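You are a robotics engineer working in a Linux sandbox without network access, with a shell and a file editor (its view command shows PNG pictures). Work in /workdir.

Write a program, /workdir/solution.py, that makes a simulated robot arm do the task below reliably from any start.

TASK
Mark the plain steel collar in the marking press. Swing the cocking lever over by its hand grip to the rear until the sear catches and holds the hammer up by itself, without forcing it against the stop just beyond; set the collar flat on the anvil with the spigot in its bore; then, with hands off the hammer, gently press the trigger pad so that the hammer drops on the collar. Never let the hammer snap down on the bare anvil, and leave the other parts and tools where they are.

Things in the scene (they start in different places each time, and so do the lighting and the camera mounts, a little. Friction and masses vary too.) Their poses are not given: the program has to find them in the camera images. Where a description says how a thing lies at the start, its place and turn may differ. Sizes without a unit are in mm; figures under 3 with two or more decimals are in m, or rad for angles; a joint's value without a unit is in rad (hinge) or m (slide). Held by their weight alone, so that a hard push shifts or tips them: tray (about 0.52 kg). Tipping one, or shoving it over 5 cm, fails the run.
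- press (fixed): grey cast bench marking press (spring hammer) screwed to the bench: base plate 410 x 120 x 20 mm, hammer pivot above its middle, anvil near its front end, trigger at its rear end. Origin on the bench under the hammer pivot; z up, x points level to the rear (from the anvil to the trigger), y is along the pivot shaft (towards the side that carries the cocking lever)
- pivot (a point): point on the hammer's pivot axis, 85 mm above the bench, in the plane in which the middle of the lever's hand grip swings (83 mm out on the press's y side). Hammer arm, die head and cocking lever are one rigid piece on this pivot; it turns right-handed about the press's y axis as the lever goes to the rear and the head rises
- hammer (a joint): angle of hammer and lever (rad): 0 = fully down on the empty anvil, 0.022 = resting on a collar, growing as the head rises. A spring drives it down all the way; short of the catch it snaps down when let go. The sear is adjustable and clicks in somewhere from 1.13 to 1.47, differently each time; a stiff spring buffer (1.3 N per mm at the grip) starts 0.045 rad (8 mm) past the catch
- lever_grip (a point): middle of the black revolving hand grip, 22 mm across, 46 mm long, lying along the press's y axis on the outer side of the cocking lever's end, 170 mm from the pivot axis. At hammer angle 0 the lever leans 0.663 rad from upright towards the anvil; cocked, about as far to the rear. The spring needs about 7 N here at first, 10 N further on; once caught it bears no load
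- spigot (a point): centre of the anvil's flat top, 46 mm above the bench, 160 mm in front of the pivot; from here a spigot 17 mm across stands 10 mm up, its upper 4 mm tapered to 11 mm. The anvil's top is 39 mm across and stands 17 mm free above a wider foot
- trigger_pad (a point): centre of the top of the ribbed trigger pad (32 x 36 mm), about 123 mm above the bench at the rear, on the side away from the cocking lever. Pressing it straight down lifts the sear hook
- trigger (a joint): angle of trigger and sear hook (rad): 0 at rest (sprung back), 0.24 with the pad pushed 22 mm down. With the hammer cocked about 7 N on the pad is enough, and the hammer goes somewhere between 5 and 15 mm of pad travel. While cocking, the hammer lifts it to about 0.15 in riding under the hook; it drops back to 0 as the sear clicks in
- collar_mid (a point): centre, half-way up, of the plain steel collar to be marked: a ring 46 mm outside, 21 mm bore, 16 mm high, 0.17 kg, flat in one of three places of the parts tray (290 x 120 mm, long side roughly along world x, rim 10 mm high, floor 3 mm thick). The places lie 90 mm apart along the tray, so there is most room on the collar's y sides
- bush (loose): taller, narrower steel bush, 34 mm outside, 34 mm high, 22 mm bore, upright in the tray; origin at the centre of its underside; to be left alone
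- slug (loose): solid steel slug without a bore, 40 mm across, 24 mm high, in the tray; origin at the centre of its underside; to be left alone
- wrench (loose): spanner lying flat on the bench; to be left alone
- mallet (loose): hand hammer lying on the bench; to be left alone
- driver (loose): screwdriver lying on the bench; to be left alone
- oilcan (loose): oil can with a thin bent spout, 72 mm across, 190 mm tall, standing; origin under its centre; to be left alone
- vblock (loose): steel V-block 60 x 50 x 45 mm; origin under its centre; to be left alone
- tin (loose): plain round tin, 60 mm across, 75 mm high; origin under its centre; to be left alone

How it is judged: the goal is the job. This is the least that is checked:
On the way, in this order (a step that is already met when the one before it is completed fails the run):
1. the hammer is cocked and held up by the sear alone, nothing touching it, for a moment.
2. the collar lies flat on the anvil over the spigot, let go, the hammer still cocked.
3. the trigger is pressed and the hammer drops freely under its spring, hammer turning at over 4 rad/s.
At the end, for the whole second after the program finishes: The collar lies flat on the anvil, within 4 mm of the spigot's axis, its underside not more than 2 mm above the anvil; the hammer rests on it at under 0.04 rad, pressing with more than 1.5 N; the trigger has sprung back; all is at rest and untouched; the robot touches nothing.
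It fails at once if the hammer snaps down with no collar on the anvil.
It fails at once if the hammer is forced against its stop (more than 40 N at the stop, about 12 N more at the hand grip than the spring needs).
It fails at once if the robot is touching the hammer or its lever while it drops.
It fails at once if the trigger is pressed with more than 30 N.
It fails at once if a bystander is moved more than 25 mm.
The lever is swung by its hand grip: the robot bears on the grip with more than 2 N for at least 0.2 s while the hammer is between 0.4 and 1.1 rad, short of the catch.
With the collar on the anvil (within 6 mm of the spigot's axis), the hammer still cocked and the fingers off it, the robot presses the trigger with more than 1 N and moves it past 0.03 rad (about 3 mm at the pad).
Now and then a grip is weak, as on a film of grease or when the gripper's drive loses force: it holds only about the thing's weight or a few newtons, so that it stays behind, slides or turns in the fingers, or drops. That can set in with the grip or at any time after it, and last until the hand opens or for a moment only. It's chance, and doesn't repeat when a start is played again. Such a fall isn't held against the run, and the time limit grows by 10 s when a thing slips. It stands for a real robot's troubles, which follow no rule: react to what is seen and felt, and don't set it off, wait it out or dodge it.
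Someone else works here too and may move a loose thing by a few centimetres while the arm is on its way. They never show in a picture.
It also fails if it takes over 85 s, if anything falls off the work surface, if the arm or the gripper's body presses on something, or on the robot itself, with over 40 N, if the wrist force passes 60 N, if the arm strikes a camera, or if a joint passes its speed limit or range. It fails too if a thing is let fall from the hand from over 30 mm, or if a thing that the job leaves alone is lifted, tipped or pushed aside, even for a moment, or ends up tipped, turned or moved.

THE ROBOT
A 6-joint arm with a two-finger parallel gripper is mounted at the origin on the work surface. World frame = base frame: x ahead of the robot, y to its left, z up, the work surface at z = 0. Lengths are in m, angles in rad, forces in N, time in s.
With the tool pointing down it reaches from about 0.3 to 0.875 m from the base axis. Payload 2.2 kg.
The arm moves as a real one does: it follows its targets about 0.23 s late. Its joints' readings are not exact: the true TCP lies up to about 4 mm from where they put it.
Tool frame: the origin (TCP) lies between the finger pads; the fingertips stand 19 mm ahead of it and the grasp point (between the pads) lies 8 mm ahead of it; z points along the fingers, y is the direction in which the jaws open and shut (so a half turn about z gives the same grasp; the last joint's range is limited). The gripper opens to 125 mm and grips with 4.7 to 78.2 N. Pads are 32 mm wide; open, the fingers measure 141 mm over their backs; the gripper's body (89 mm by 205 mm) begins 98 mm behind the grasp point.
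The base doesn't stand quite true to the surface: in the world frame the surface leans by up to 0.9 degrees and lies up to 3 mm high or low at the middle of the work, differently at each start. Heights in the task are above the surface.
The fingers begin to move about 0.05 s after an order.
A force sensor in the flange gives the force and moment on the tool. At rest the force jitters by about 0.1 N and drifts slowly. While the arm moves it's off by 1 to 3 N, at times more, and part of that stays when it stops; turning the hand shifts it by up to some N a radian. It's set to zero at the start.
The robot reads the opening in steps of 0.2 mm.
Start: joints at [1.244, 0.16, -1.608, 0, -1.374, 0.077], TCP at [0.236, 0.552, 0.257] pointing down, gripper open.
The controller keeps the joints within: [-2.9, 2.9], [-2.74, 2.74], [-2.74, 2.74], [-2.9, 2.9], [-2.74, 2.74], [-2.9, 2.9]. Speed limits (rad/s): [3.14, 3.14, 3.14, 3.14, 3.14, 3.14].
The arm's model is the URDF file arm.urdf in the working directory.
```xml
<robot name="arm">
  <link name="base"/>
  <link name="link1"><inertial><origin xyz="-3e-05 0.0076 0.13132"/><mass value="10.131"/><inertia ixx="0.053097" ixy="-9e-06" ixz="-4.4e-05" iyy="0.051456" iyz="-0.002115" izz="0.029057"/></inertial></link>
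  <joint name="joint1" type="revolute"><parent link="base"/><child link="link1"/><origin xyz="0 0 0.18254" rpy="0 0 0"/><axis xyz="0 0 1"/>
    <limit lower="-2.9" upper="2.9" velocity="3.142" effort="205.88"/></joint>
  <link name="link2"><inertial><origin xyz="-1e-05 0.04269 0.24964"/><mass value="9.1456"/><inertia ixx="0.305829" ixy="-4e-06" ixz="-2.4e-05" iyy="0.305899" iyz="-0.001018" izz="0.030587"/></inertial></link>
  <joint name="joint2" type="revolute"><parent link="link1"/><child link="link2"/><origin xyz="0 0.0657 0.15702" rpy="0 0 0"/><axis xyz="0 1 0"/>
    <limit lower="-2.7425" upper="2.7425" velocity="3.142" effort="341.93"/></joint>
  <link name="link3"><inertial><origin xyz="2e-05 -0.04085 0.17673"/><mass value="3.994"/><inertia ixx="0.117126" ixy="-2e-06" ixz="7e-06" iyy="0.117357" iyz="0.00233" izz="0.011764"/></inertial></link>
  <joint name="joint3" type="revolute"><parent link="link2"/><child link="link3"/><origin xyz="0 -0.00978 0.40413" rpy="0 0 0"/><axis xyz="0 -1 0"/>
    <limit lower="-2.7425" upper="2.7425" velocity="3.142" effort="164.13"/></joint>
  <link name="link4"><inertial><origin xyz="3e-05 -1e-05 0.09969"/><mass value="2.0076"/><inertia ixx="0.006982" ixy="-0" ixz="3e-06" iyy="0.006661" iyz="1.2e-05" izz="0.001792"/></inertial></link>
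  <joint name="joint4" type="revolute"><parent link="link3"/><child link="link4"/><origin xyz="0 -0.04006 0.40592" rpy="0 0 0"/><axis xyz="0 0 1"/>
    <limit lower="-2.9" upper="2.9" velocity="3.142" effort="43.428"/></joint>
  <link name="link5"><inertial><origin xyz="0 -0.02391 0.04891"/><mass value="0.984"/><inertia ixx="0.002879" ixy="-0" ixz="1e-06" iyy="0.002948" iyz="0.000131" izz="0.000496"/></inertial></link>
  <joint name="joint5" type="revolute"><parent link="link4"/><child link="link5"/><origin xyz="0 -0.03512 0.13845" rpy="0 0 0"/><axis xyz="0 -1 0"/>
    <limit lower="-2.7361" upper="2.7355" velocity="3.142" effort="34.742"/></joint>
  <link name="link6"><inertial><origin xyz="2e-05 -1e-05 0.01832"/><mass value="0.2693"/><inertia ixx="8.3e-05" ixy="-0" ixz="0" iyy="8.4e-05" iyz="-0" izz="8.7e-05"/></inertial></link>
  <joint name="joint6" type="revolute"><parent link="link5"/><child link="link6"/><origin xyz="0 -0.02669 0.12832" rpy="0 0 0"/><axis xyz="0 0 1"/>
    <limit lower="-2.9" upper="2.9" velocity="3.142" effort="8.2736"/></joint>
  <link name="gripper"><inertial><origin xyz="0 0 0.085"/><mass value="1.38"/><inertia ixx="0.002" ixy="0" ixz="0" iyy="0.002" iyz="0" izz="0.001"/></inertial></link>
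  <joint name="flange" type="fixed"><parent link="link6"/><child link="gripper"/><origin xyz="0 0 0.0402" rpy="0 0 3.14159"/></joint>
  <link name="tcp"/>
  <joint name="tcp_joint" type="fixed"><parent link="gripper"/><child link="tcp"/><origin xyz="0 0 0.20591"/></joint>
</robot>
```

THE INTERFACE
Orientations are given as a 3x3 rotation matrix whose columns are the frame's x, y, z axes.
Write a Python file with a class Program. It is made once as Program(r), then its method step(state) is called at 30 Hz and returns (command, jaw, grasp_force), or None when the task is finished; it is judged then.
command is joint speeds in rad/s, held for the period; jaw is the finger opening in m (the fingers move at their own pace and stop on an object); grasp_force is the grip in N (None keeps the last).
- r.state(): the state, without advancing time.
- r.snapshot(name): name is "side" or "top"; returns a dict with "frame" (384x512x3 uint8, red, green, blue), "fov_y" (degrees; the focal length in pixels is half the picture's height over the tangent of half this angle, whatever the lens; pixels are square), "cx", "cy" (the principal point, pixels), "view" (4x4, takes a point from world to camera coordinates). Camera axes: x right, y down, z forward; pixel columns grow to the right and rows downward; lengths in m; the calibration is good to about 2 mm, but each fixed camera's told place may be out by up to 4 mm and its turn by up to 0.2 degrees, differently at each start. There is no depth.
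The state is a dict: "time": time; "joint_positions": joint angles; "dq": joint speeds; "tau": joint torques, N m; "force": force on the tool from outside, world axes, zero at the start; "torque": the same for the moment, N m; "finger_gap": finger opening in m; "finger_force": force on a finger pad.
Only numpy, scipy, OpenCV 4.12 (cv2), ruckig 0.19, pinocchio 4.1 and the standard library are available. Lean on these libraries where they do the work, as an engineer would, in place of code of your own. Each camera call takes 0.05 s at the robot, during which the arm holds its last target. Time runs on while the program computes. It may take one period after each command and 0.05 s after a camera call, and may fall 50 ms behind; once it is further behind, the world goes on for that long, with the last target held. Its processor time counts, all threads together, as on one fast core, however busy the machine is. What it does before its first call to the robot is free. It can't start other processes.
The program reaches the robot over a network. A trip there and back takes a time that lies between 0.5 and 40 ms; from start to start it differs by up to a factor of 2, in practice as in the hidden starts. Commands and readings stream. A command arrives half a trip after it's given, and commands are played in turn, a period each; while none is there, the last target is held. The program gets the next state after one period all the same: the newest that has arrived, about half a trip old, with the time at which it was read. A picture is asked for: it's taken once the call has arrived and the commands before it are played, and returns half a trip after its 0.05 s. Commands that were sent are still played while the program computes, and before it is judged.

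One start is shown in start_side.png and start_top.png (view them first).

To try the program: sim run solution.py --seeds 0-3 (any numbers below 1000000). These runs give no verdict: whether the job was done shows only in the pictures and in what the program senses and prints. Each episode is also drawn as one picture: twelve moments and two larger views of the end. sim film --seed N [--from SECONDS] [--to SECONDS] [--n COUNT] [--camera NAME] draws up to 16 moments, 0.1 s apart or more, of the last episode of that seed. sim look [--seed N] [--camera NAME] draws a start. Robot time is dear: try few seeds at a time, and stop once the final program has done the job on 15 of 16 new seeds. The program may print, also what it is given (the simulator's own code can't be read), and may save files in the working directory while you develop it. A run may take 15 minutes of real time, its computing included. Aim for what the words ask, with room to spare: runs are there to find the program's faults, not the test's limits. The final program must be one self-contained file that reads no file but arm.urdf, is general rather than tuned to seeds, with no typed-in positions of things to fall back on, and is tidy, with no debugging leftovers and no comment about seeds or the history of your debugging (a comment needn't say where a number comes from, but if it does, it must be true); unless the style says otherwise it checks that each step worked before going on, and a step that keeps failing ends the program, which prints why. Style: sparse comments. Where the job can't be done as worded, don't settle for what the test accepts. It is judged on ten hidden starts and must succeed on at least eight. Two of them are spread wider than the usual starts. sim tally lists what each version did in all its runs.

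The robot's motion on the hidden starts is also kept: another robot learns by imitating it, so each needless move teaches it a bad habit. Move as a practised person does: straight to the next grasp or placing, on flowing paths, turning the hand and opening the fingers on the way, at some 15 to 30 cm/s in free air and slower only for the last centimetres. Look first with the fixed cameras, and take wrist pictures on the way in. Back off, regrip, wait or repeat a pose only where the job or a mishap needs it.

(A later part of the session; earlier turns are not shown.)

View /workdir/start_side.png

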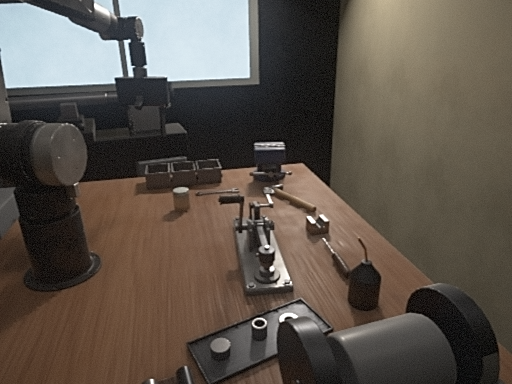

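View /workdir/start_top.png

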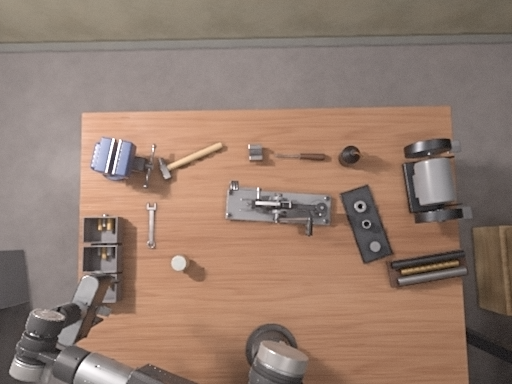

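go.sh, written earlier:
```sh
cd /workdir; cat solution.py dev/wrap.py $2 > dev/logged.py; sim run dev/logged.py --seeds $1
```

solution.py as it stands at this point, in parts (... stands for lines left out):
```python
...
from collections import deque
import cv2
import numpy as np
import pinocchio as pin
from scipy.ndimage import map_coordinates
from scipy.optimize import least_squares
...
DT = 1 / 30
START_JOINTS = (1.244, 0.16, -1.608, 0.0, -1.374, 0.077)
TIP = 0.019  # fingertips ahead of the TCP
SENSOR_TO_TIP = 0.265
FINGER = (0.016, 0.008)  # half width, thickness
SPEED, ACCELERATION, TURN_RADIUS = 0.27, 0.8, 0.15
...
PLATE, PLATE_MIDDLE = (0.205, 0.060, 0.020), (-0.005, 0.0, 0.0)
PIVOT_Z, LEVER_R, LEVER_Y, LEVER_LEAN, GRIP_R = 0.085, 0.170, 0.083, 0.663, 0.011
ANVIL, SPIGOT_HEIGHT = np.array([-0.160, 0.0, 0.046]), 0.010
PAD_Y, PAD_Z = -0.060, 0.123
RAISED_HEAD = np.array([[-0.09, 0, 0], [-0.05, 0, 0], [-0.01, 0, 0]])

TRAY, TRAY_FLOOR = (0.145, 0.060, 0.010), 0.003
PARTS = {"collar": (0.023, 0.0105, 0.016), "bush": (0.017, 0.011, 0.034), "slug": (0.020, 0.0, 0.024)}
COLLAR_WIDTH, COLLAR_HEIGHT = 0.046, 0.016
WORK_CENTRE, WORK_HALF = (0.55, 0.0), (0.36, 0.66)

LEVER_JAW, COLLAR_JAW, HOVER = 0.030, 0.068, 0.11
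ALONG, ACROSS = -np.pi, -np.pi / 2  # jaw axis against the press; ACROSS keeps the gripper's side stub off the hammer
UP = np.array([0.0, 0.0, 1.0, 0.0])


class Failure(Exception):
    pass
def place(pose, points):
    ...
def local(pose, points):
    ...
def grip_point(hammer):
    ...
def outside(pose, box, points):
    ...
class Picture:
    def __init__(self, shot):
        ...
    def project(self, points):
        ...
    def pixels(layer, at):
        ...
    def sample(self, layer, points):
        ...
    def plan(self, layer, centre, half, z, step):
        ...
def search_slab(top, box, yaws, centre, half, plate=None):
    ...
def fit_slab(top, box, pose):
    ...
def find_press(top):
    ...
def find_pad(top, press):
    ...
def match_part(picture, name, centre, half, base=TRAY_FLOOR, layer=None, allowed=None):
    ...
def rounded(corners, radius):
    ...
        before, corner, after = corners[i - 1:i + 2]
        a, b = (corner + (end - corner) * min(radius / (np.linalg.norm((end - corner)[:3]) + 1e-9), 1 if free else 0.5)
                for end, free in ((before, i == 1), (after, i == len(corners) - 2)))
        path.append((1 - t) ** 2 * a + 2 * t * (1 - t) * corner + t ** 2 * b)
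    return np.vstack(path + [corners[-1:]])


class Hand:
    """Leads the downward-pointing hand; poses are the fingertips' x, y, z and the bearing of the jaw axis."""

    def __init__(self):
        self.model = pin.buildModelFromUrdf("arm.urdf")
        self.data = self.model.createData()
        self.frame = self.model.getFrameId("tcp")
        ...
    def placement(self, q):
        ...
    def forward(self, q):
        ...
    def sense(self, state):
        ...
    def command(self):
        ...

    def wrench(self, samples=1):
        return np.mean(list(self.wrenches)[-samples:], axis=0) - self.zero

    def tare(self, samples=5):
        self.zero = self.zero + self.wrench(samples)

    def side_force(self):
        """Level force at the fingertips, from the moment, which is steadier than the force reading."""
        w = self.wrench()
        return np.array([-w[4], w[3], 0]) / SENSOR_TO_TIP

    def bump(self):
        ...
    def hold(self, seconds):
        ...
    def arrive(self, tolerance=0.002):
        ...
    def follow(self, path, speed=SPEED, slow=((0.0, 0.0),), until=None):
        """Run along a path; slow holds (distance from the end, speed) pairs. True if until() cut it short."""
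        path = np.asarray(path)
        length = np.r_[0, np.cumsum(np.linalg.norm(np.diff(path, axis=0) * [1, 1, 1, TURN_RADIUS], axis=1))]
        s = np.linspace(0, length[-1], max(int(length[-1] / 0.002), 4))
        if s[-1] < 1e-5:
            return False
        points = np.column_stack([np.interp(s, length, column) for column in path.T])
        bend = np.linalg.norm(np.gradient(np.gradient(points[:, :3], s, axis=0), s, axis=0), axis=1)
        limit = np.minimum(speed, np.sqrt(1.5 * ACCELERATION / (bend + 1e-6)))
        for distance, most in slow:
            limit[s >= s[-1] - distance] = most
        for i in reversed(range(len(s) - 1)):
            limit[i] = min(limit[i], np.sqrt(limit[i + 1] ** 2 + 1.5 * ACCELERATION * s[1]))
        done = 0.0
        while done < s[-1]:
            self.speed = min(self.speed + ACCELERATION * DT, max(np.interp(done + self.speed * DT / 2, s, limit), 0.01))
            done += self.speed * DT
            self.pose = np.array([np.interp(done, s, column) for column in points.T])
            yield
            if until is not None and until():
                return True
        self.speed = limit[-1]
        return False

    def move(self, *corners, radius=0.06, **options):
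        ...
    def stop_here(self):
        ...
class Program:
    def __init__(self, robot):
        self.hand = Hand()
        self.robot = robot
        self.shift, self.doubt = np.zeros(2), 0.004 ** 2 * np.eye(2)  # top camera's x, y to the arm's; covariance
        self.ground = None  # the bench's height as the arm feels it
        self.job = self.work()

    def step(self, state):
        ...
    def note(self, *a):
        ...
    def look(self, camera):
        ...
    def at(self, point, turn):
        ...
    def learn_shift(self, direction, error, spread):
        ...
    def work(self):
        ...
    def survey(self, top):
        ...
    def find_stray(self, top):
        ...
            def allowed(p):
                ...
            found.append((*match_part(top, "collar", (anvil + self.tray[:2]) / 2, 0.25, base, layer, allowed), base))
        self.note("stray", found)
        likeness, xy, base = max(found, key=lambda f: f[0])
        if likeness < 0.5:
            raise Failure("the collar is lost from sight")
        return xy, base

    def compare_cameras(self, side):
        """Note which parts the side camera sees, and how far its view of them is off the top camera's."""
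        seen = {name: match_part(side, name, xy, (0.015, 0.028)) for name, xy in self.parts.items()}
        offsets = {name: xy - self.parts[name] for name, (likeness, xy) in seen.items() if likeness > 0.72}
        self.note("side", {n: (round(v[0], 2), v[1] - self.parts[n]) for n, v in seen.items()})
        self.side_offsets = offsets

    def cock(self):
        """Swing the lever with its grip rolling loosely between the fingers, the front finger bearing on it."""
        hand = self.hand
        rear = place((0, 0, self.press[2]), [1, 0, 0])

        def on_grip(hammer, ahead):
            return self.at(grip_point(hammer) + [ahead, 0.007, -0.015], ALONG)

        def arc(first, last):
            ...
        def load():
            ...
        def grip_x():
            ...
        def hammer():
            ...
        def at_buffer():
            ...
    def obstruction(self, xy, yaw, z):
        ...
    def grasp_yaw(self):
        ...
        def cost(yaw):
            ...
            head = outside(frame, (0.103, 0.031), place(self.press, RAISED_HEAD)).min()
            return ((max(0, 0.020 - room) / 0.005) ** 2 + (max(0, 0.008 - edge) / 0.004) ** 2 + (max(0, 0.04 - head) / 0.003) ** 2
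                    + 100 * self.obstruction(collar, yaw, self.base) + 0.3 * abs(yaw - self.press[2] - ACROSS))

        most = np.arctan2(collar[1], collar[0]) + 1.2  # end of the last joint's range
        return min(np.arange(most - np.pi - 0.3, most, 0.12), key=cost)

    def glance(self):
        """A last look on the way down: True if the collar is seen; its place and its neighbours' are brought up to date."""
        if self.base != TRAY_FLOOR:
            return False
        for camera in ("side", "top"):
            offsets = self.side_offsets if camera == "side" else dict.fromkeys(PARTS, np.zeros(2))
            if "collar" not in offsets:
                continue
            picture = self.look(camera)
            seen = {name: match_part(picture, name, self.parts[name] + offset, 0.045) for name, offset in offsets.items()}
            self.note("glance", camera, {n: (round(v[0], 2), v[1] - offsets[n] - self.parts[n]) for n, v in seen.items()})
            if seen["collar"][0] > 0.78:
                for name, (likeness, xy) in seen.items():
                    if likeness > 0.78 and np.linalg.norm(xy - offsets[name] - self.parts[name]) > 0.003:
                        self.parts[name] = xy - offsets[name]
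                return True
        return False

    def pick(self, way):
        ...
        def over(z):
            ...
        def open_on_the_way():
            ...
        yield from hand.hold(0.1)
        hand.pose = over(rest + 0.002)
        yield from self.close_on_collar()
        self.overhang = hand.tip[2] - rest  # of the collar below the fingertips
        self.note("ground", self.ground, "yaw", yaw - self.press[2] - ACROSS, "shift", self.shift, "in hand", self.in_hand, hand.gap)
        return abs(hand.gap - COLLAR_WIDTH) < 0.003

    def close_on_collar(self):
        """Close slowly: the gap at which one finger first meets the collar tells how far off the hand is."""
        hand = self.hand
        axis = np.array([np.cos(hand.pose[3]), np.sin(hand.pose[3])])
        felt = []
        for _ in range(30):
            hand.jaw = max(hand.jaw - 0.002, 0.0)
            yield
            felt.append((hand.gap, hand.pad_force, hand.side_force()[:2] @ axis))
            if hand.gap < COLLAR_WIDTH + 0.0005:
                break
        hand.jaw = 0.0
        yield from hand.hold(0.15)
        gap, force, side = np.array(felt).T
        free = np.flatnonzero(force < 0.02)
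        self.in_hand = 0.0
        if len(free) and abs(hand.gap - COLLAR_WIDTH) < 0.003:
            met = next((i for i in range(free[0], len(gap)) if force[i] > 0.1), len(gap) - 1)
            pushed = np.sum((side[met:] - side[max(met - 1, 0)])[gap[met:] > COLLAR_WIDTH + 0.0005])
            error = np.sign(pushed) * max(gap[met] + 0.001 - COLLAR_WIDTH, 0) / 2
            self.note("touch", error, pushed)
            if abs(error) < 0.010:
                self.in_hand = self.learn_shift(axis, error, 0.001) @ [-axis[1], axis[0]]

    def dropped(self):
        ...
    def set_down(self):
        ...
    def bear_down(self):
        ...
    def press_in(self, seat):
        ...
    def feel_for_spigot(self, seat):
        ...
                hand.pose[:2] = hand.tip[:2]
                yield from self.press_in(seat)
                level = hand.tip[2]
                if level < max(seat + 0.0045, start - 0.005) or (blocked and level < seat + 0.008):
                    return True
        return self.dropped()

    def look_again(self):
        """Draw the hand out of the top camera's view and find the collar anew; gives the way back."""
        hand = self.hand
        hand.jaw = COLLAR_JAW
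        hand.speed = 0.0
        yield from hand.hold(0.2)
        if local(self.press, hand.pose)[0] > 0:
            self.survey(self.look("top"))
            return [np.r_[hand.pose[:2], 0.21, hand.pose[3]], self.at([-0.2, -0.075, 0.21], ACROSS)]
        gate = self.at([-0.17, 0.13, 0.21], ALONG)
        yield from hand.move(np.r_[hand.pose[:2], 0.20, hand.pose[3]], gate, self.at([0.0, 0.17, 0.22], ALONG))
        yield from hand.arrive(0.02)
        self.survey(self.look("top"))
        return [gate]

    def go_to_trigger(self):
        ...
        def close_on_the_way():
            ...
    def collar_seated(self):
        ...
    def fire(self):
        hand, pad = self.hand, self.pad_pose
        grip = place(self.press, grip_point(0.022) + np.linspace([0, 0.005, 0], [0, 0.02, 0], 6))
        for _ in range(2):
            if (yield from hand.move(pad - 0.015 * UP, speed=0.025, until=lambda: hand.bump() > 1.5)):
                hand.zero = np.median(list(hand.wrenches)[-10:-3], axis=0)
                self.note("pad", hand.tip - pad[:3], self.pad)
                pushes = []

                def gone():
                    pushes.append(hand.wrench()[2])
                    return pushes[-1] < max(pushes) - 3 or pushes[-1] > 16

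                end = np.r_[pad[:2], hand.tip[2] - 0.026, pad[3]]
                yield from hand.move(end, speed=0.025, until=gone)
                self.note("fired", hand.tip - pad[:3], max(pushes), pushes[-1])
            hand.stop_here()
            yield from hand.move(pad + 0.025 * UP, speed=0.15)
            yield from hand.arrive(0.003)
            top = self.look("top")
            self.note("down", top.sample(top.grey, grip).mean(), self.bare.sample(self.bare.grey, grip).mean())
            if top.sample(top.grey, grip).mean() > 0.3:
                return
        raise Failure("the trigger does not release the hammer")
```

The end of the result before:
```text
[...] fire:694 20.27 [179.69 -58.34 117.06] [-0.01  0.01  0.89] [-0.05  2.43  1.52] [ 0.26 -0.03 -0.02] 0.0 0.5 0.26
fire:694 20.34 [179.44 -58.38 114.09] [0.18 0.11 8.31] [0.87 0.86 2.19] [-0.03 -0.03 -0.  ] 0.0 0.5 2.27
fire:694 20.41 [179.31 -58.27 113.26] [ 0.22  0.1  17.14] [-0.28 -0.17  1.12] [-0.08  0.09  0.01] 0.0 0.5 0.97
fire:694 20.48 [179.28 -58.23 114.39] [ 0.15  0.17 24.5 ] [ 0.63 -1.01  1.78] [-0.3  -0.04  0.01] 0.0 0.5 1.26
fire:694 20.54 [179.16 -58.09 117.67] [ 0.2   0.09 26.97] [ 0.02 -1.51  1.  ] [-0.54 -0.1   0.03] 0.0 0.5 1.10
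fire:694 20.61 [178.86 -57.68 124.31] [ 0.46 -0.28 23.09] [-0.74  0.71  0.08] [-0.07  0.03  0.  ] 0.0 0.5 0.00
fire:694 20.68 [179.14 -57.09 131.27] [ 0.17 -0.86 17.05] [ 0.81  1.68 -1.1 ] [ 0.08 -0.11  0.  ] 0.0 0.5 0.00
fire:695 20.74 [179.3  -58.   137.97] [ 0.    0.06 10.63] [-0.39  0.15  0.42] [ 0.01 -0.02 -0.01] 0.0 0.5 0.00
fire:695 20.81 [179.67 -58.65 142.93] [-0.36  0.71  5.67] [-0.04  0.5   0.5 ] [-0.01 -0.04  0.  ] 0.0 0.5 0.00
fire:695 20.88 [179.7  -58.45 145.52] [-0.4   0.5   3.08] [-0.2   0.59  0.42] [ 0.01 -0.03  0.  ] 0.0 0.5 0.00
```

```bash
cd /workdir; python3 - <<'E'
s=open('solution.py').read()
def rep(a,b):
    global s
    assert s.count(a)==1,(s.count(a),a)
    s=s.replace(a,b)
def between(a,b,new):
    global s
    i=s.index(a); j=s.index(b,i) if b else len(s)
    s=s[:i]+new+s[j:]
rep('''    def side_force(self):''','''    def tare_before_touch(self):
        self.zero = np.median(list(self.wrenches)[-10:-3], axis=0)

    def side_force(self):''')
between("    def compare_cameras","    def cock",'''    def compare_cameras(self, side):
        """Note how well the side camera sees each part, and how far its view is off the top camera's."""
        self.side_views = {}
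        for name, xy in self.parts.items():
            likeness, seen = match_part(side, name, xy, GLANCE)
            self.note("side", name, likeness, seen - xy)
            if likeness > 0.55 and (abs(seen - xy) < (0.015, 0.028)).all():
                self.side_views[name] = (likeness, seen - xy)

''')
rep("UP = np","GLANCE = 0.055  # how far around a part's last place a later look searches\nUP = np")
between("    def glance","    def close_on_collar",'''    def glance(self, camera):
        """A last look on the way, in case something has been moved. True if the collar was seen."""
        views = self.side_views if camera == "side" else dict.fromkeys(PARTS, (0.9, np.zeros(2)))
        picture, moves = self.look(camera), {}
        for name, (usual, offset) in views.items():
            likeness, xy = match_part(picture, name, self.parts[name], GLANCE)
            self.note("glance", camera, name, usual, likeness, xy - offset - self.parts[name])
            if likeness > usual - 0.13:
                move = xy - offset - self.parts[name]
                moves[name] = move * (np.linalg.norm(move) > 0.003)
        whole_tray = np.mean(list(moves.values()), axis=0) if len(moves) > 1 and all(m.any() for m in moves.values()) else np.zeros(2)
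        self.tray[:2] += whole_tray
        self.parts = {name: xy + moves.get(name, whole_tray) for name, xy in self.parts.items()}
        return "collar" in moves

    def pick(self, way):
        hand = self.hand
        floor = self.base + (self.ground or 0.0)
        low = floor - (0.015 if self.ground is None else 0.0 if self.base == ANVIL[2] else 0.008)
        yaw, planned = self.grasp_yaw(), self.parts
        from_side = self.base == TRAY_FLOOR and "collar" in self.side_views

        def over(z):
            return np.r_[self.parts["collar"] + self.shift, z, yaw]

        def time_to_look():
            if from_side:
                return hand.pose[2] < HOVER
            return np.linalg.norm(hand.tip[:2] - self.parts["collar"]) < 0.27  # any nearer, the wrist hides it from above

        hand.jaw = COLLAR_JAW
        seen, hover = False, self.base + HOVER + 0.02
        if self.base == TRAY_FLOOR:
            path = rounded([hand.pose, *way, over(hover), over(low)], 0.06)
            yield from hand.follow(path, until=time_to_look)
            way = [corner for corner in way if nearest(path, corner) > nearest(path, hand.pose)]
            seen = self.glance("side" if from_side else "top")
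            if from_side and not seen:
                return False
            if any(np.linalg.norm(self.parts[name] - planned[name]) > 0.008 for name in PARTS):
                yaw = self.grasp_yaw()
        slow = [(floor + 0.045 - low, 0.15 if seen and from_side else 0.06), (floor + 0.008 - low, 0.022)]

        def touch():
            return hand.tip[2] < floor + 0.06 and hand.bump() > (2.5 if hand.tip[2] < floor + 0.014 else 5)

        corner = over(min(hover, hand.pose[2] - 0.02) if not way else hover)
        touched = yield from hand.move(*way, corner, over(low), slow=slow, radius=0.025 if from_side else 0.05, until=touch)
        if not touched:
            yield from hand.arrive(0.001)
        rest = hand.tip[2]
        if rest > floor + 0.011:
            hand.pose = np.r_[hand.tip + [0, 0, 0.015], yaw]
            return False
        if self.ground is None:
            self.ground = rest - self.base
        hand.tare_before_touch()
        hand.pose = over(rest + (0.007 if touched else 0.003))
        yield from hand.hold(0.1)
        hand.pose = over(rest + 0.003)
        yield from hand.hold(0.1)
        yield from self.close_on_collar()
        self.overhang = hand.tip[2] - rest  # of the collar below the fingertips
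        if self.base == TRAY_FLOOR:
            self.nest = hand.pose.copy()
        self.note("ground", self.ground, "yaw", yaw - self.press[2] - ACROSS, "shift", self.shift, "in hand", self.in_hand, hand.gap)
        return self.holding()

''')
between("    def close_on_collar","    def look_again",'''    def holding(self):
        return -0.0035 < self.hand.gap - COLLAR_WIDTH < 0.002

    def close_on_collar(self):
        """Close slowly: the gap at which one finger first meets the collar tells how far off the hand is."""
        hand = self.hand
        axis = np.array([np.cos(hand.pose[3]), np.sin(hand.pose[3])])
        felt = []
        for _ in range(30):
            hand.jaw = max(hand.jaw - 0.002, 0.0)
            yield
            if hand.gap < COLLAR_WIDTH + 0.0005:
                break
            if hand.gap < COLLAR_JAW - 0.001 and hand.pad_force > 0.1:
                felt.append((hand.gap, hand.pad_force * hand.side_force()[:2] @ axis, (hand.tip - hand.pose[:3])[:2] @ axis))
        hand.jaw = 0.0
        yield from hand.hold(0.15)
        error = 0.0
        if felt:
            gap, side, sway = np.array(felt).T
            error = np.sign(side.sum()) * (gap[0] + 0.001 - COLLAR_WIDTH) / 2 + sway[0]
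        self.note("touch", error, np.array(felt).T)
        self.in_hand = 0.0  # the collar's offset across the pads
        if self.holding() and not self.shift_felt:
            self.in_hand = self.learn_shift(axis, error, 0.001) @ [-axis[1], axis[0]]
            self.shift_felt = True

    def set_down(self):
        hand = self.hand
        anvil = place(self.press, ANVIL)[:2]
        turn = ACROSS + min((0, -0.15, 0.15, -0.3, 0.3),
                            key=lambda t: 30 * self.obstruction(anvil, self.press[2] + ACROSS + t, ANVIL[2]) + abs(t))
        seat = self.at(ANVIL + self.in_hand * np.array([np.sin(turn), -np.cos(turn), 0]), turn) + (self.ground + self.overhang) * UP
        if (yield from hand.move(np.r_[hand.pose[:2], CARRY, hand.pose[3]], np.r_[seat[:2], CARRY, seat[3]], seat + 0.014 * UP,
                                 radius=0.04, slow=[(0.012, 0.05), (0.003, 0.02)], until=lambda: not self.holding())):
            return False
        yield from hand.arrive(0.004)
        hand.zero = np.median(hand.wrenches, axis=0)
        if hand.wrench(3)[2] < 3:  # else the collar has sagged in the fingers and already bears
            hand.tare(3)
        yield from self.press_in(seat[2])
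        self.note("seat", local((0, 0, self.press[2]), hand.tip - seat[:3]) * 1e3, (hand.tip[2] - seat[2]) * 1e3, hand.wrench(5), turn - ACROSS)
        if hand.tip[2] > seat[2] + SEATED and self.holding() and not (yield from self.feel_for_spigot(seat[2])):
            yield from self.put_back()
            return False
        if hand.gap < COLLAR_WIDTH - 0.004:
            return False
        self.level = self.ground + np.clip(hand.tip[2] - seat[2], -0.003, 0.003)
        hand.jaw = COLLAR_JAW
        hand.stop_here()
        yield from hand.hold(0.1)
        return True

    def bear_down(self):
        """Keep the target a little below the hand: the arm's give turns that into a steady, light push."""
        hand = self.hand
        lead = np.interp(hand.wrench()[2], [1.0, 3.0], [0.0045, 0.002])
        hand.pose[2] = max(hand.pose[2] - 0.018 * DT, hand.tip[2] - lead)

    def press_in(self, seat):
        """Lower the collar, giving way sideways to the spigot's taper, until it stands still."""
        hand = self.hand
        heights = deque(maxlen=12)
        for _ in range(120):
            self.bear_down()
            side = hand.side_force()
            size = np.linalg.norm(side) + 1e-9
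            hand.pose[:3] += DT * side / size * np.clip(0.0025 * (size - 0.7), 0, 0.012)
            yield
            heights.append(hand.tip[2] if hand.wrench()[2] > 2.5 else np.nan)
            enough = 3 if hand.tip[2] < seat + SEATED else 12
            if len(heights) >= enough and np.ptp(list(heights)[-enough:]) < 0.0003:
                return
            if hand.tip[2] < seat - 0.008 or not self.holding():
                return

    def feel_for_spigot(self, seat):
        """Slide the collar towards where it bears, then in a spiral, until it sinks or its bore stops it."""
        hand = self.hand
        w, arm = hand.wrench(8), SENSOR_TO_TIP + self.overhang
        bearing = np.arctan2(w[3] - arm * w[1], -w[4] - arm * w[0])
        turn = np.r_[0, np.linspace(0.5, 3.5 * np.pi, 60)]
        radius = np.r_[0.016, np.linspace(0.013, 0.005, 60)]
        route = deque(hand.tip[:2] + radius[:, None] * np.c_[np.cos(bearing + turn), np.sin(bearing + turn)])
        start = level = hand.tip[2]
        self.note("search", bearing - self.press[2])
        while route and self.holding():
            self.bear_down()
            ahead = route[0] - hand.pose[:2]
            distance = np.linalg.norm(ahead)
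            hand.pose[:2] += ahead * min(1, 0.014 * DT / (distance + 1e-9))
            if distance < 0.001:
                route.popleft()
            yield
            blocked = np.linalg.norm(hand.side_force()) > 5 + 0.7 * hand.wrench()[2]
            if blocked or hand.tip[2] < level - 0.0015:
                hand.pose[:2] = hand.tip[:2]
                yield from self.press_in(seat)
                level = hand.tip[2]
                self.note("found", blocked, local(self.press, hand.tip), level - seat)
                if blocked or level < max(seat + SEATED, start - 0.006):
                    return True
        return not self.holding()

    def put_back(self):
        """Set the collar down in the tray again, to take a fresh hold of it."""
        hand = self.hand
        yield from hand.move(np.r_[hand.pose[:2], CARRY, hand.pose[3]], np.r_[self.nest[:2], CARRY, self.nest[3]], self.nest - 0.003 * UP,
                             radius=0.04, slow=[(0.025, 0.025)], until=lambda: hand.tip[2] < 0.04 and hand.bump() > 2.5)
        hand.stop_here()

''')
rep("LEVER_JAW, COLLAR_JAW, HOVER = 0.030, 0.068, 0.11","LEVER_JAW, COLLAR_JAW = 0.030, 0.068\nHOVER, CARRY = 0.11, 0.10\nSEATED = 0.0045  # a collar this near its expected seat is not standing on the spigot")
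rep("        self.ground = None","        self.shift_felt = False\n        self.ground = None")
rep('''class Hand:''','''def nearest(path, pose):
    return np.argmin(np.linalg.norm(path[:, :3] - pose[:3], axis=1))


class Hand:''')
rep('''        return True

    def fire''','''        return likeness > 0.45 and np.linalg.norm(xy - anvil) < 0.005

    def fire''')
rep("                hand.zero = np.median(list(hand.wrenches)[-10:-3], axis=0)\n","                hand.tare_before_touch()\n")
rep("if top.sample(top.grey, grip).mean() > 0.3:","if top.sample(top.grey, grip).mean() > 0.1:")
open('solution.py','w').write(s)
E
sh dev/go.sh 2 ; sh dev/go.sh 7-13
```

```text
seed 2: ran (21.04 s, 0.26 s of it while the program computed)
  peaks (forces smoothed over 0.04 s; joint_speed as a share of its limit): {'wrist_N': 18.0, 'joint_speed': 0.37}
  printed:
    0.0 {'collar': (0.9320999979972839, array([ 0.633 , -0.3005])), 'bush': (0.879476010799408, array([ 0.703 , -0.2785])), 'slug': (0.9743362069129944, array([ 0.53  , -0.3205]))}
    0.0 side collar 0.9004467725753784 [-0.006 -0.003]
    0.0 side bush 0.8521360158920288 [-0.006 -0.003]
    0.0 side slug 0.6339062452316284 [-0.004 -0.003]
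    3.9 lever -0.0032579303103639073 0.041249
    7.0 buffer 1.3919144456232337 (np.float64(1.3719144456232337), np.float64(11.413023940698336)) 9.736774502280866
    7.2 {'collar': (0.9375844597816467, array([ 0.6331, -0.3013])), 'bush': (0.8770678639411926, array([ 0.7031, -0.2793])), 'slug': (0.9721259474754333, array([ 0.5301, -0.3203]))}
    10.0 glance side collar 0.9004467725753784 0.8987246155738831 [0.001 0.   ]
    10.0 glance side bush 0.8521360158920288 0.8366190791130066 [0.    0.001]
    10.0 glance side slug 0.6339062452316284 0.6619080305099487 [0. 0.]
    12.3 touch -0.007497052925979335 [[ 0.0593  0.0573  0.0553  0.0533  0.0513  0.0493  0.0473]
     [-0.0864 -0.049  -0.0312 -0.199  -0.258  -0.2003 -0.1471]
     [-0.0004 -0.0004 -0.0003 -0.0002 -0.0002 -0.0001 -0.0001]]
    12.3 ground -0.0063847799194337385 yaw -0.3188454200721884 shift [-0.0077 -0.0012] in hand -0.002034234043675475 0.044254999999999996
    15.4 seat [-0.3214 -1.3126] 1.858245210018039 [-1.2622  0.6789  5.6873  0.0629  0.1573  0.0011] 0.0
    18.0 seated 0.6834097504615784 [-0.0008 -0.0012] 0.4041164815425873
    18.8 pad [ 0.0004 -0.0001  0.0026] [ 0.168 -0.06   0.123]
    19.1 fired [ 0.0006  0.0004 -0.0049] 6.991606878858566 3.101933155426352
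    19.7 down 0.9198052 0.0
    data/r_30283.pkl
seed 2 drawn, picture: /workdir/pics/film_16_2.png
1 run
seed 7: ran (25.53 s, 0.21 s of it while the program computed)
  peaks (forces smoothed over 0.04 s; joint_speed as a share of its limit): {'wrist_N': 55.25, 'joint_speed': 0.38}
  printed:
    0.0 {'collar': (0.9315397143363953, array([ 0.4056, -0.4266])), 'bush': (0.8716184496879578, array([ 0.5006, -0.4106])), 'slug': (0.9805182218551636, array([ 0.5786, -0.4146]))}
    0.0 side collar 0.7919255495071411 [-0.003 -0.004]
    0.0 side bush 0.6748307347297668 [-0.004 -0.005]
    0.0 side slug 0.5433396697044373 [ 0.055 -0.027]
    3.4 lever 0.0004975540685040469 0.032565
    6.1 buffer 1.3064026424395225 (np.float64(1.2864026424395225), np.float64(11.23786302679475)) 9.93077654290249
    6.4 {'collar': (0.9369523525238037, array([ 0.4064, -0.4261])), 'bush': (0.8584957718849182, array([ 0.5004, -0.4111])), 'slug': (0.9832715392112732, array([ 0.5784, -0.4151]))}
    9.7 glance side collar 0.7919255495071411 0.7487677335739136 [-0.001 -0.001]
    9.7 glance side bush 0.6748307347297668 0.6839989423751831 [0.    0.001]
    12.1 touch -0.0016290830630841672 [[ 0.0473]
     [-0.0714]
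     [-0.0005]]
    12.1 ground -0.007507944395955421 yaw -0.3940712791776255 shift [-0.0015  0.0008] in hand -0.0005511494519615917 0.044254999999999996
    16.1 seat [ 0.0295 -0.7302] 6.339784781370927 [-4.1066  1.0107 16.7802  0.0789  0.8294 -0.0195] 0.0
    16.1 search -2.019763760710979
    20.0 found True [-0.1567  0.0014] 0.006362231899719573
    22.5 seated 0.849490225315094 [ 0.0021 -0.0007] 0.30550462007522583
    23.1 pad [ 0.0006 -0.0001  0.007 ] [ 0.164 -0.06   0.123]
    23.6 fired [ 0.0008  0.0005 -0.0028] 7.516585980953839 1.074196365311327
    24.2 down 0.9337228 0.0
    data/r_14852.pkl
seed 8: ran (22.08 s, 0.29 s of it while the program computed)
  peaks (forces smoothed over 0.04 s; joint_speed as a share of its limit): {'wrist_N': 17.76, 'joint_speed': 0.54}
  printed:
    0.0 {'collar': (0.9467734098434448, array([ 0.3625, -0.2645])), 'bush': (0.8429862260818481, array([ 0.4225, -0.2965])), 'slug': (0.9753706455230713, array([ 0.5125, -0.3415]))}
    0.0 side collar 0.5597050189971924 [ 0.    -0.004]
    0.0 side bush 0.6206265687942505 [-0.001 -0.005]
    0.0 side slug 0.9648312926292419 [-0.001 -0.005]
    4.3 lever 0.0029186307192410332 0.03006
    7.8 buffer 1.4793619805740321 (np.float64(1.459361980574032), np.float64(11.228048243138133)) 9.759561397837219
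    8.0 {'collar': (0.9416346549987793, array([ 0.3624, -0.2655])), 'bush': (0.857749342918396, array([ 0.4224, -0.2965])), 'slug': (0.9795602560043335, array([ 0.5124, -0.3425]))}
    10.7 glance side collar 0.5597050189971924 0.5725191235542297 [0.    0.001]
    10.7 glance side bush 0.6206265687942505 0.6282799243927002 [0. 0.]
    10.7 glance side slug 0.9648312926292419 0.9637635350227356 [0.001 0.001]
    12.8 touch -0.0014442750095905324 [[ 0.0473]
     [-0.3163]
     [-0.0003]]
    12.8 ground -0.0007030612293361391 yaw 0.3462050199487814 shift [-0.0018  0.0025] in hand 0.0004267934021917024 0.04509
    16.3 seat [-0.4169 -0.7027] -1.8831525097909516 [-0.1651  0.1898  4.1501  0.1033  0.1407  0.0011] 0.0
    18.9 seated 0.8113467693328857 [-0.0003 -0.002 ] 0.43272656202316284
    19.8 pad [ 0.0004 -0.0001 -0.0011] [ 0.173 -0.06   0.123]
    20.1 fired [ 0.0004  0.0004 -0.0074] 7.842413569904664 1.3444863947640067
    20.7 down 0.66054416 0.0
    data/r_12917.pkl
seed 9: ran (22.63 s, 0.28 s of it while the program computed)
  peaks (forces smoothed over 0.04 s; joint_speed as a share of its limit): {'wrist_N': 17.43, 'joint_speed': 0.45}
  printed:
    0.0 {'collar': (0.9433120489120483, array([ 0.5565, -0.3995])), 'bush': (0.9259620904922485, array([ 0.4615, -0.3995])), 'slug': (0.9755783081054688, array([ 0.6455, -0.3905]))}
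    0.0 side collar 0.4567320644855499 [ 0.011 -0.003]
    0.0 side bush 0.6424993872642517 [-0.007  0.002]
    0.0 side slug 0.7119655609130859 [-0.008  0.001]
    4.4 lever 0.0026289169841093446 0.03006
    7.7 buffer 1.4343412793145847 (np.float64(1.4143412793145846), np.float64(11.610190496437292)) 9.89493582645673
    7.9 {'collar': (0.9219259023666382, array([ 0.5556, -0.3984])), 'bush': (0.9115658402442932, array([ 0.4606, -0.3994])), 'slug': (0.9725873470306396, array([ 0.6456, -0.3904]))}
    9.6 glance top collar 0.9 0.9228674173355103 [0. 0.]
    9.6 glance top bush 0.9 0.9004471898078918 [0. 0.]
    9.6 glance top slug 0.9 0.9727268218994141 [0. 0.]
    13.2 touch -0.0055358595680499115 [[ 0.0553  0.0493  0.0473]
     [-0.689  -0.1746 -0.0627]
     [-0.0004 -0.0007 -0.0007]]
    13.2 ground -0.0006535608828520468 yaw -0.0003138131644178088 shift [-0.0055  0.0017] in hand -1.453365239545475e-06 0.044254999999999996
    16.8 seat [ 0.2371 -0.2099] -2.5138451748363404 [-0.913   1.6637  5.7345  0.4298  0.3011 -0.0014] 0.0
    19.3 seated 0.637793779373169 [-0.0004 -0.003 ] 0.3402041494846344
    20.3 pad [ 0.0003 -0.0001 -0.0027] [ 0.172 -0.06   0.123]
    20.6 fired [ 0.0003  0.0003 -0.0094] 8.984464236058606 5.024149871659314
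    21.3 down 0.5447058 0.0
    data/r_44460.pkl
seed 10: ran (20.83 s, 0.25 s of it while the program computed)
  peaks (forces smoothed over 0.04 s; joint_speed as a share of its limit): {'wrist_N': 16.62, 'joint_speed': 0.41}
  printed:
    0.0 {'collar': (0.9249874949455261, array([ 0.6715, -0.2321])), 'bush': (0.8384726047515869, array([ 0.5025, -0.2441])), 'slug': (0.9726395010948181, array([ 0.5855, -0.2371]))}
    0.0 side collar 0.9499141573905945 [0.    0.004]
    0.0 side bush 0.8440448045730591 [0.001 0.005]
    0.0 side slug 0.9454641938209534 [0.    0.004]
    3.8 lever 0.0002517700489370889 0.035237
    6.8 buffer 1.3703697630362752 (np.float64(1.3503697630362752), np.float64(11.078697430267502)) 9.814861744355138
    7.1 {'collar': (0.9330405592918396, array([ 0.6721, -0.2319])), 'bush': (0.8266360759735107, array([ 0.5031, -0.2449])), 'slug': (0.9723942279815674, array([ 0.5861, -0.2379]))}
    9.9 glance side collar 0.9499141573905945 0.951336681842804 [ 0.    -0.001]
    9.9 glance side bush 0.8440448045730591 0.7588603496551514 [-0.001  0.001]
    9.9 glance side slug 0.9454641938209534 0.9497790336608887 [0.    0.001]
    12.1 touch -0.0014822960443024737 [[ 0.0473]
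     [-0.1394]
     [-0.0004]]
    12.1 ground -0.0034394241729939464 yaw 0.005004374917046972 shift [-0.0013  0.0005] in hand 6.205905746935311e-06 0.04509
    15.1 seat [-0.3367 -1.289 ] 2.91230799318018 [-0.8871  0.5625  7.3587  0.1151  0.3577 -0.0036] 0.0
    17.6 seated 0.8524333238601685 [ 0.0004 -0.002 ] 0.4328504502773285
    18.5 pad [ 0.0003 -0.0001 -0.0003] [ 0.167 -0.06   0.123]
    18.8 fired [ 0.0004  0.0004 -0.008 ] 7.495736996205176 4.162816398725754
    19.5 down 0.54728025 0.0
    data/r_52694.pkl
seed 11: ran (6.47 s, 0.24 s of it while the program computed)
  peaks (forces smoothed over 0.04 s; joint_speed as a share of its limit): {'wrist_N': 1.83, 'joint_speed': 0.35}
  printed:
    0.0 {'collar': (0.9349421858787537, array([ 0.5568, -0.3705])), 'bush': (0.8818707466125488, array([ 0.6578, -0.3915])), 'slug': (0.9719722270965576, array([ 0.4768, -0.3575]))}
    0.0 side collar 0.47490671277046204 [0.006 0.003]
    0.0 side bush 0.8489747047424316 [0.007 0.002]
    0.0 side slug 0.7176096439361572 [0.006 0.002]
    Stopped: the lever's grip was not felt
    data/r_93584.pkl
seed 12: ran (20.16 s, 0.27 s of it while the program computed)
  peaks (forces smoothed over 0.04 s; joint_speed as a share of its limit): {'wrist_N': 16.69, 'joint_speed': 0.52}
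  printed:
    0.0 {'collar': (0.953602135181427, array([ 0.521 , -0.1958])), 'bush': (0.8987529873847961, array([ 0.695 , -0.2108])), 'slug': (0.9647186398506165, array([ 0.603 , -0.1988]))}
    0.0 side collar 0.9641870260238647 [-0.004  0.003]
    0.0 side bush 0.7063943147659302 [-0.003  0.006]
    0.0 side slug 0.9040406942367554 [-0.005  0.005]
    3.8 lever 0.00033713456509984474 0.032565
    6.5 buffer 1.3197512368671536 (np.float64(1.2997512368671535), np.float64(11.520916888809102)) 9.783318476697396
    6.8 {'collar': (0.9515246152877808, array([ 0.521 , -0.1959])), 'bush': (0.8903760313987732, array([ 0.695 , -0.2109])), 'slug': (0.9674331545829773, array([ 0.603 , -0.1989]))}
    9.3 glance side collar 0.9641870260238647 0.9630929827690125 [0. 0.]
    9.3 glance side bush 0.7063943147659302 0.6977112293243408 [0.001 0.   ]
    9.3 glance side slug 0.9040406942367554 0.9033364057540894 [ 0.    -0.001]
    11.4 touch -0.003432094517051376 [[ 0.0513  0.0493  0.0473]
     [-0.2606 -0.1019 -0.1728]
     [-0.0003 -0.0006 -0.0007]]
    11.4 ground 0.0003002932380232774 yaw 0.0788879534915381 shift [-0.0032  0.0008] in hand 0.0002267500840638535 0.044421999999999996
    14.2 seat [-0.1075 -0.6145] -0.9237324330170354 [-0.5059  0.3839  6.1327  0.1441  0.1914 -0.0065] 0.0
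    16.8 seated 0.7196959257125854 [ 0.0013 -0.0018] 0.2771751880645752
    17.7 pad [ 0.0004 -0.0002 -0.0019] [ 0.166 -0.06   0.123]
    18.1 fired [ 0.0006  0.0002 -0.0108] 9.340599773103536 4.37969478514517
    18.8 down 0.8605509 0.0
    data/r_16971.pkl
seed 13: ran (19.93 s, 0.28 s of it while the program computed)
  peaks (forces smoothed over 0.04 s; joint_speed as a share of its limit): {'wrist_N': 18.56, 'joint_speed': 0.33}
  printed:
    0.0 {'collar': (0.9540908932685852, array([ 0.566 , -0.2742])), 'bush': (0.8942656517028809, array([ 0.458 , -0.2602])), 'slug': (0.9791741967201233, array([ 0.64  , -0.2802]))}
    0.0 side collar 0.6979379057884216 [-0.005 -0.002]
    0.0 side bush 0.7512665390968323 [-0.004  0.   ]
    0.0 side slug 0.6565263271331787 [-0.006 -0.003]
    4.0 lever -0.00036186564403356547 0.035237
    6.2 buffer 1.2336988182050108 (np.float64(1.2136988182050108), np.float64(11.310735999632456)) 9.760087296951692
    6.4 {'collar': (0.9566016793251038, array([ 0.566 , -0.2742])), 'bush': (0.904400646686554, array([ 0.458 , -0.2602])), 'slug': (0.9791660904884338, array([ 0.64  , -0.2802]))}
    8.7 glance side collar 0.6979379057884216 0.6532739996910095 [0. 0.]
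    8.7 glance side bush 0.7512665390968323 0.7817100286483765 [0. 0.]
    8.7 glance side slug 0.6565263271331787 0.6377499103546143 [0. 0.]
    11.0 touch -0.003168854418784101 [[ 0.0513  0.0493  0.0473]
     [-0.3623 -0.1042 -0.1534]
     [-0.     -0.0003 -0.0005]]
    11.0 ground -0.0032755332079406558 yaw -0.8894263911897005 shift [-0.0038  0.0007] in hand -0.002618531997481641 0.044254999999999996
    14.0 seat [-0.2982 -0.6876] 0.8416177122664431 [-0.8987 -0.2362  3.9962  0.0959  0.1914  0.0011] 0.0
    16.6 seated 0.9280358552932739 [-0.0007 -0.0021] 0.4248121976852417
    17.5 pad [ 0.0004 -0.0002 -0.0005] [ 0.161 -0.06   0.123]
    17.9 fired [ 0.0004  0.0003 -0.0099] 9.537517716211447 6.0330309719674595
    18.6 down 0.5554602 0.0
    data/r_03659.pkl
seed 7 drawn, picture: /workdir/pics/film_23_7.png
seed 8 drawn, picture: /workdir/pics/film_23_8.png
seed 9 drawn, picture: /workdir/pics/film_23_9.png
seed 10 drawn, picture: /workdir/pics/film_23_10.png
seed 11 drawn, picture: /workdir/pics/film_23_11.png
seed 12 drawn, picture: /workdir/pics/film_23_12.png
seed 13 drawn, picture: /workdir/pics/film_23_13.png
7 run
```

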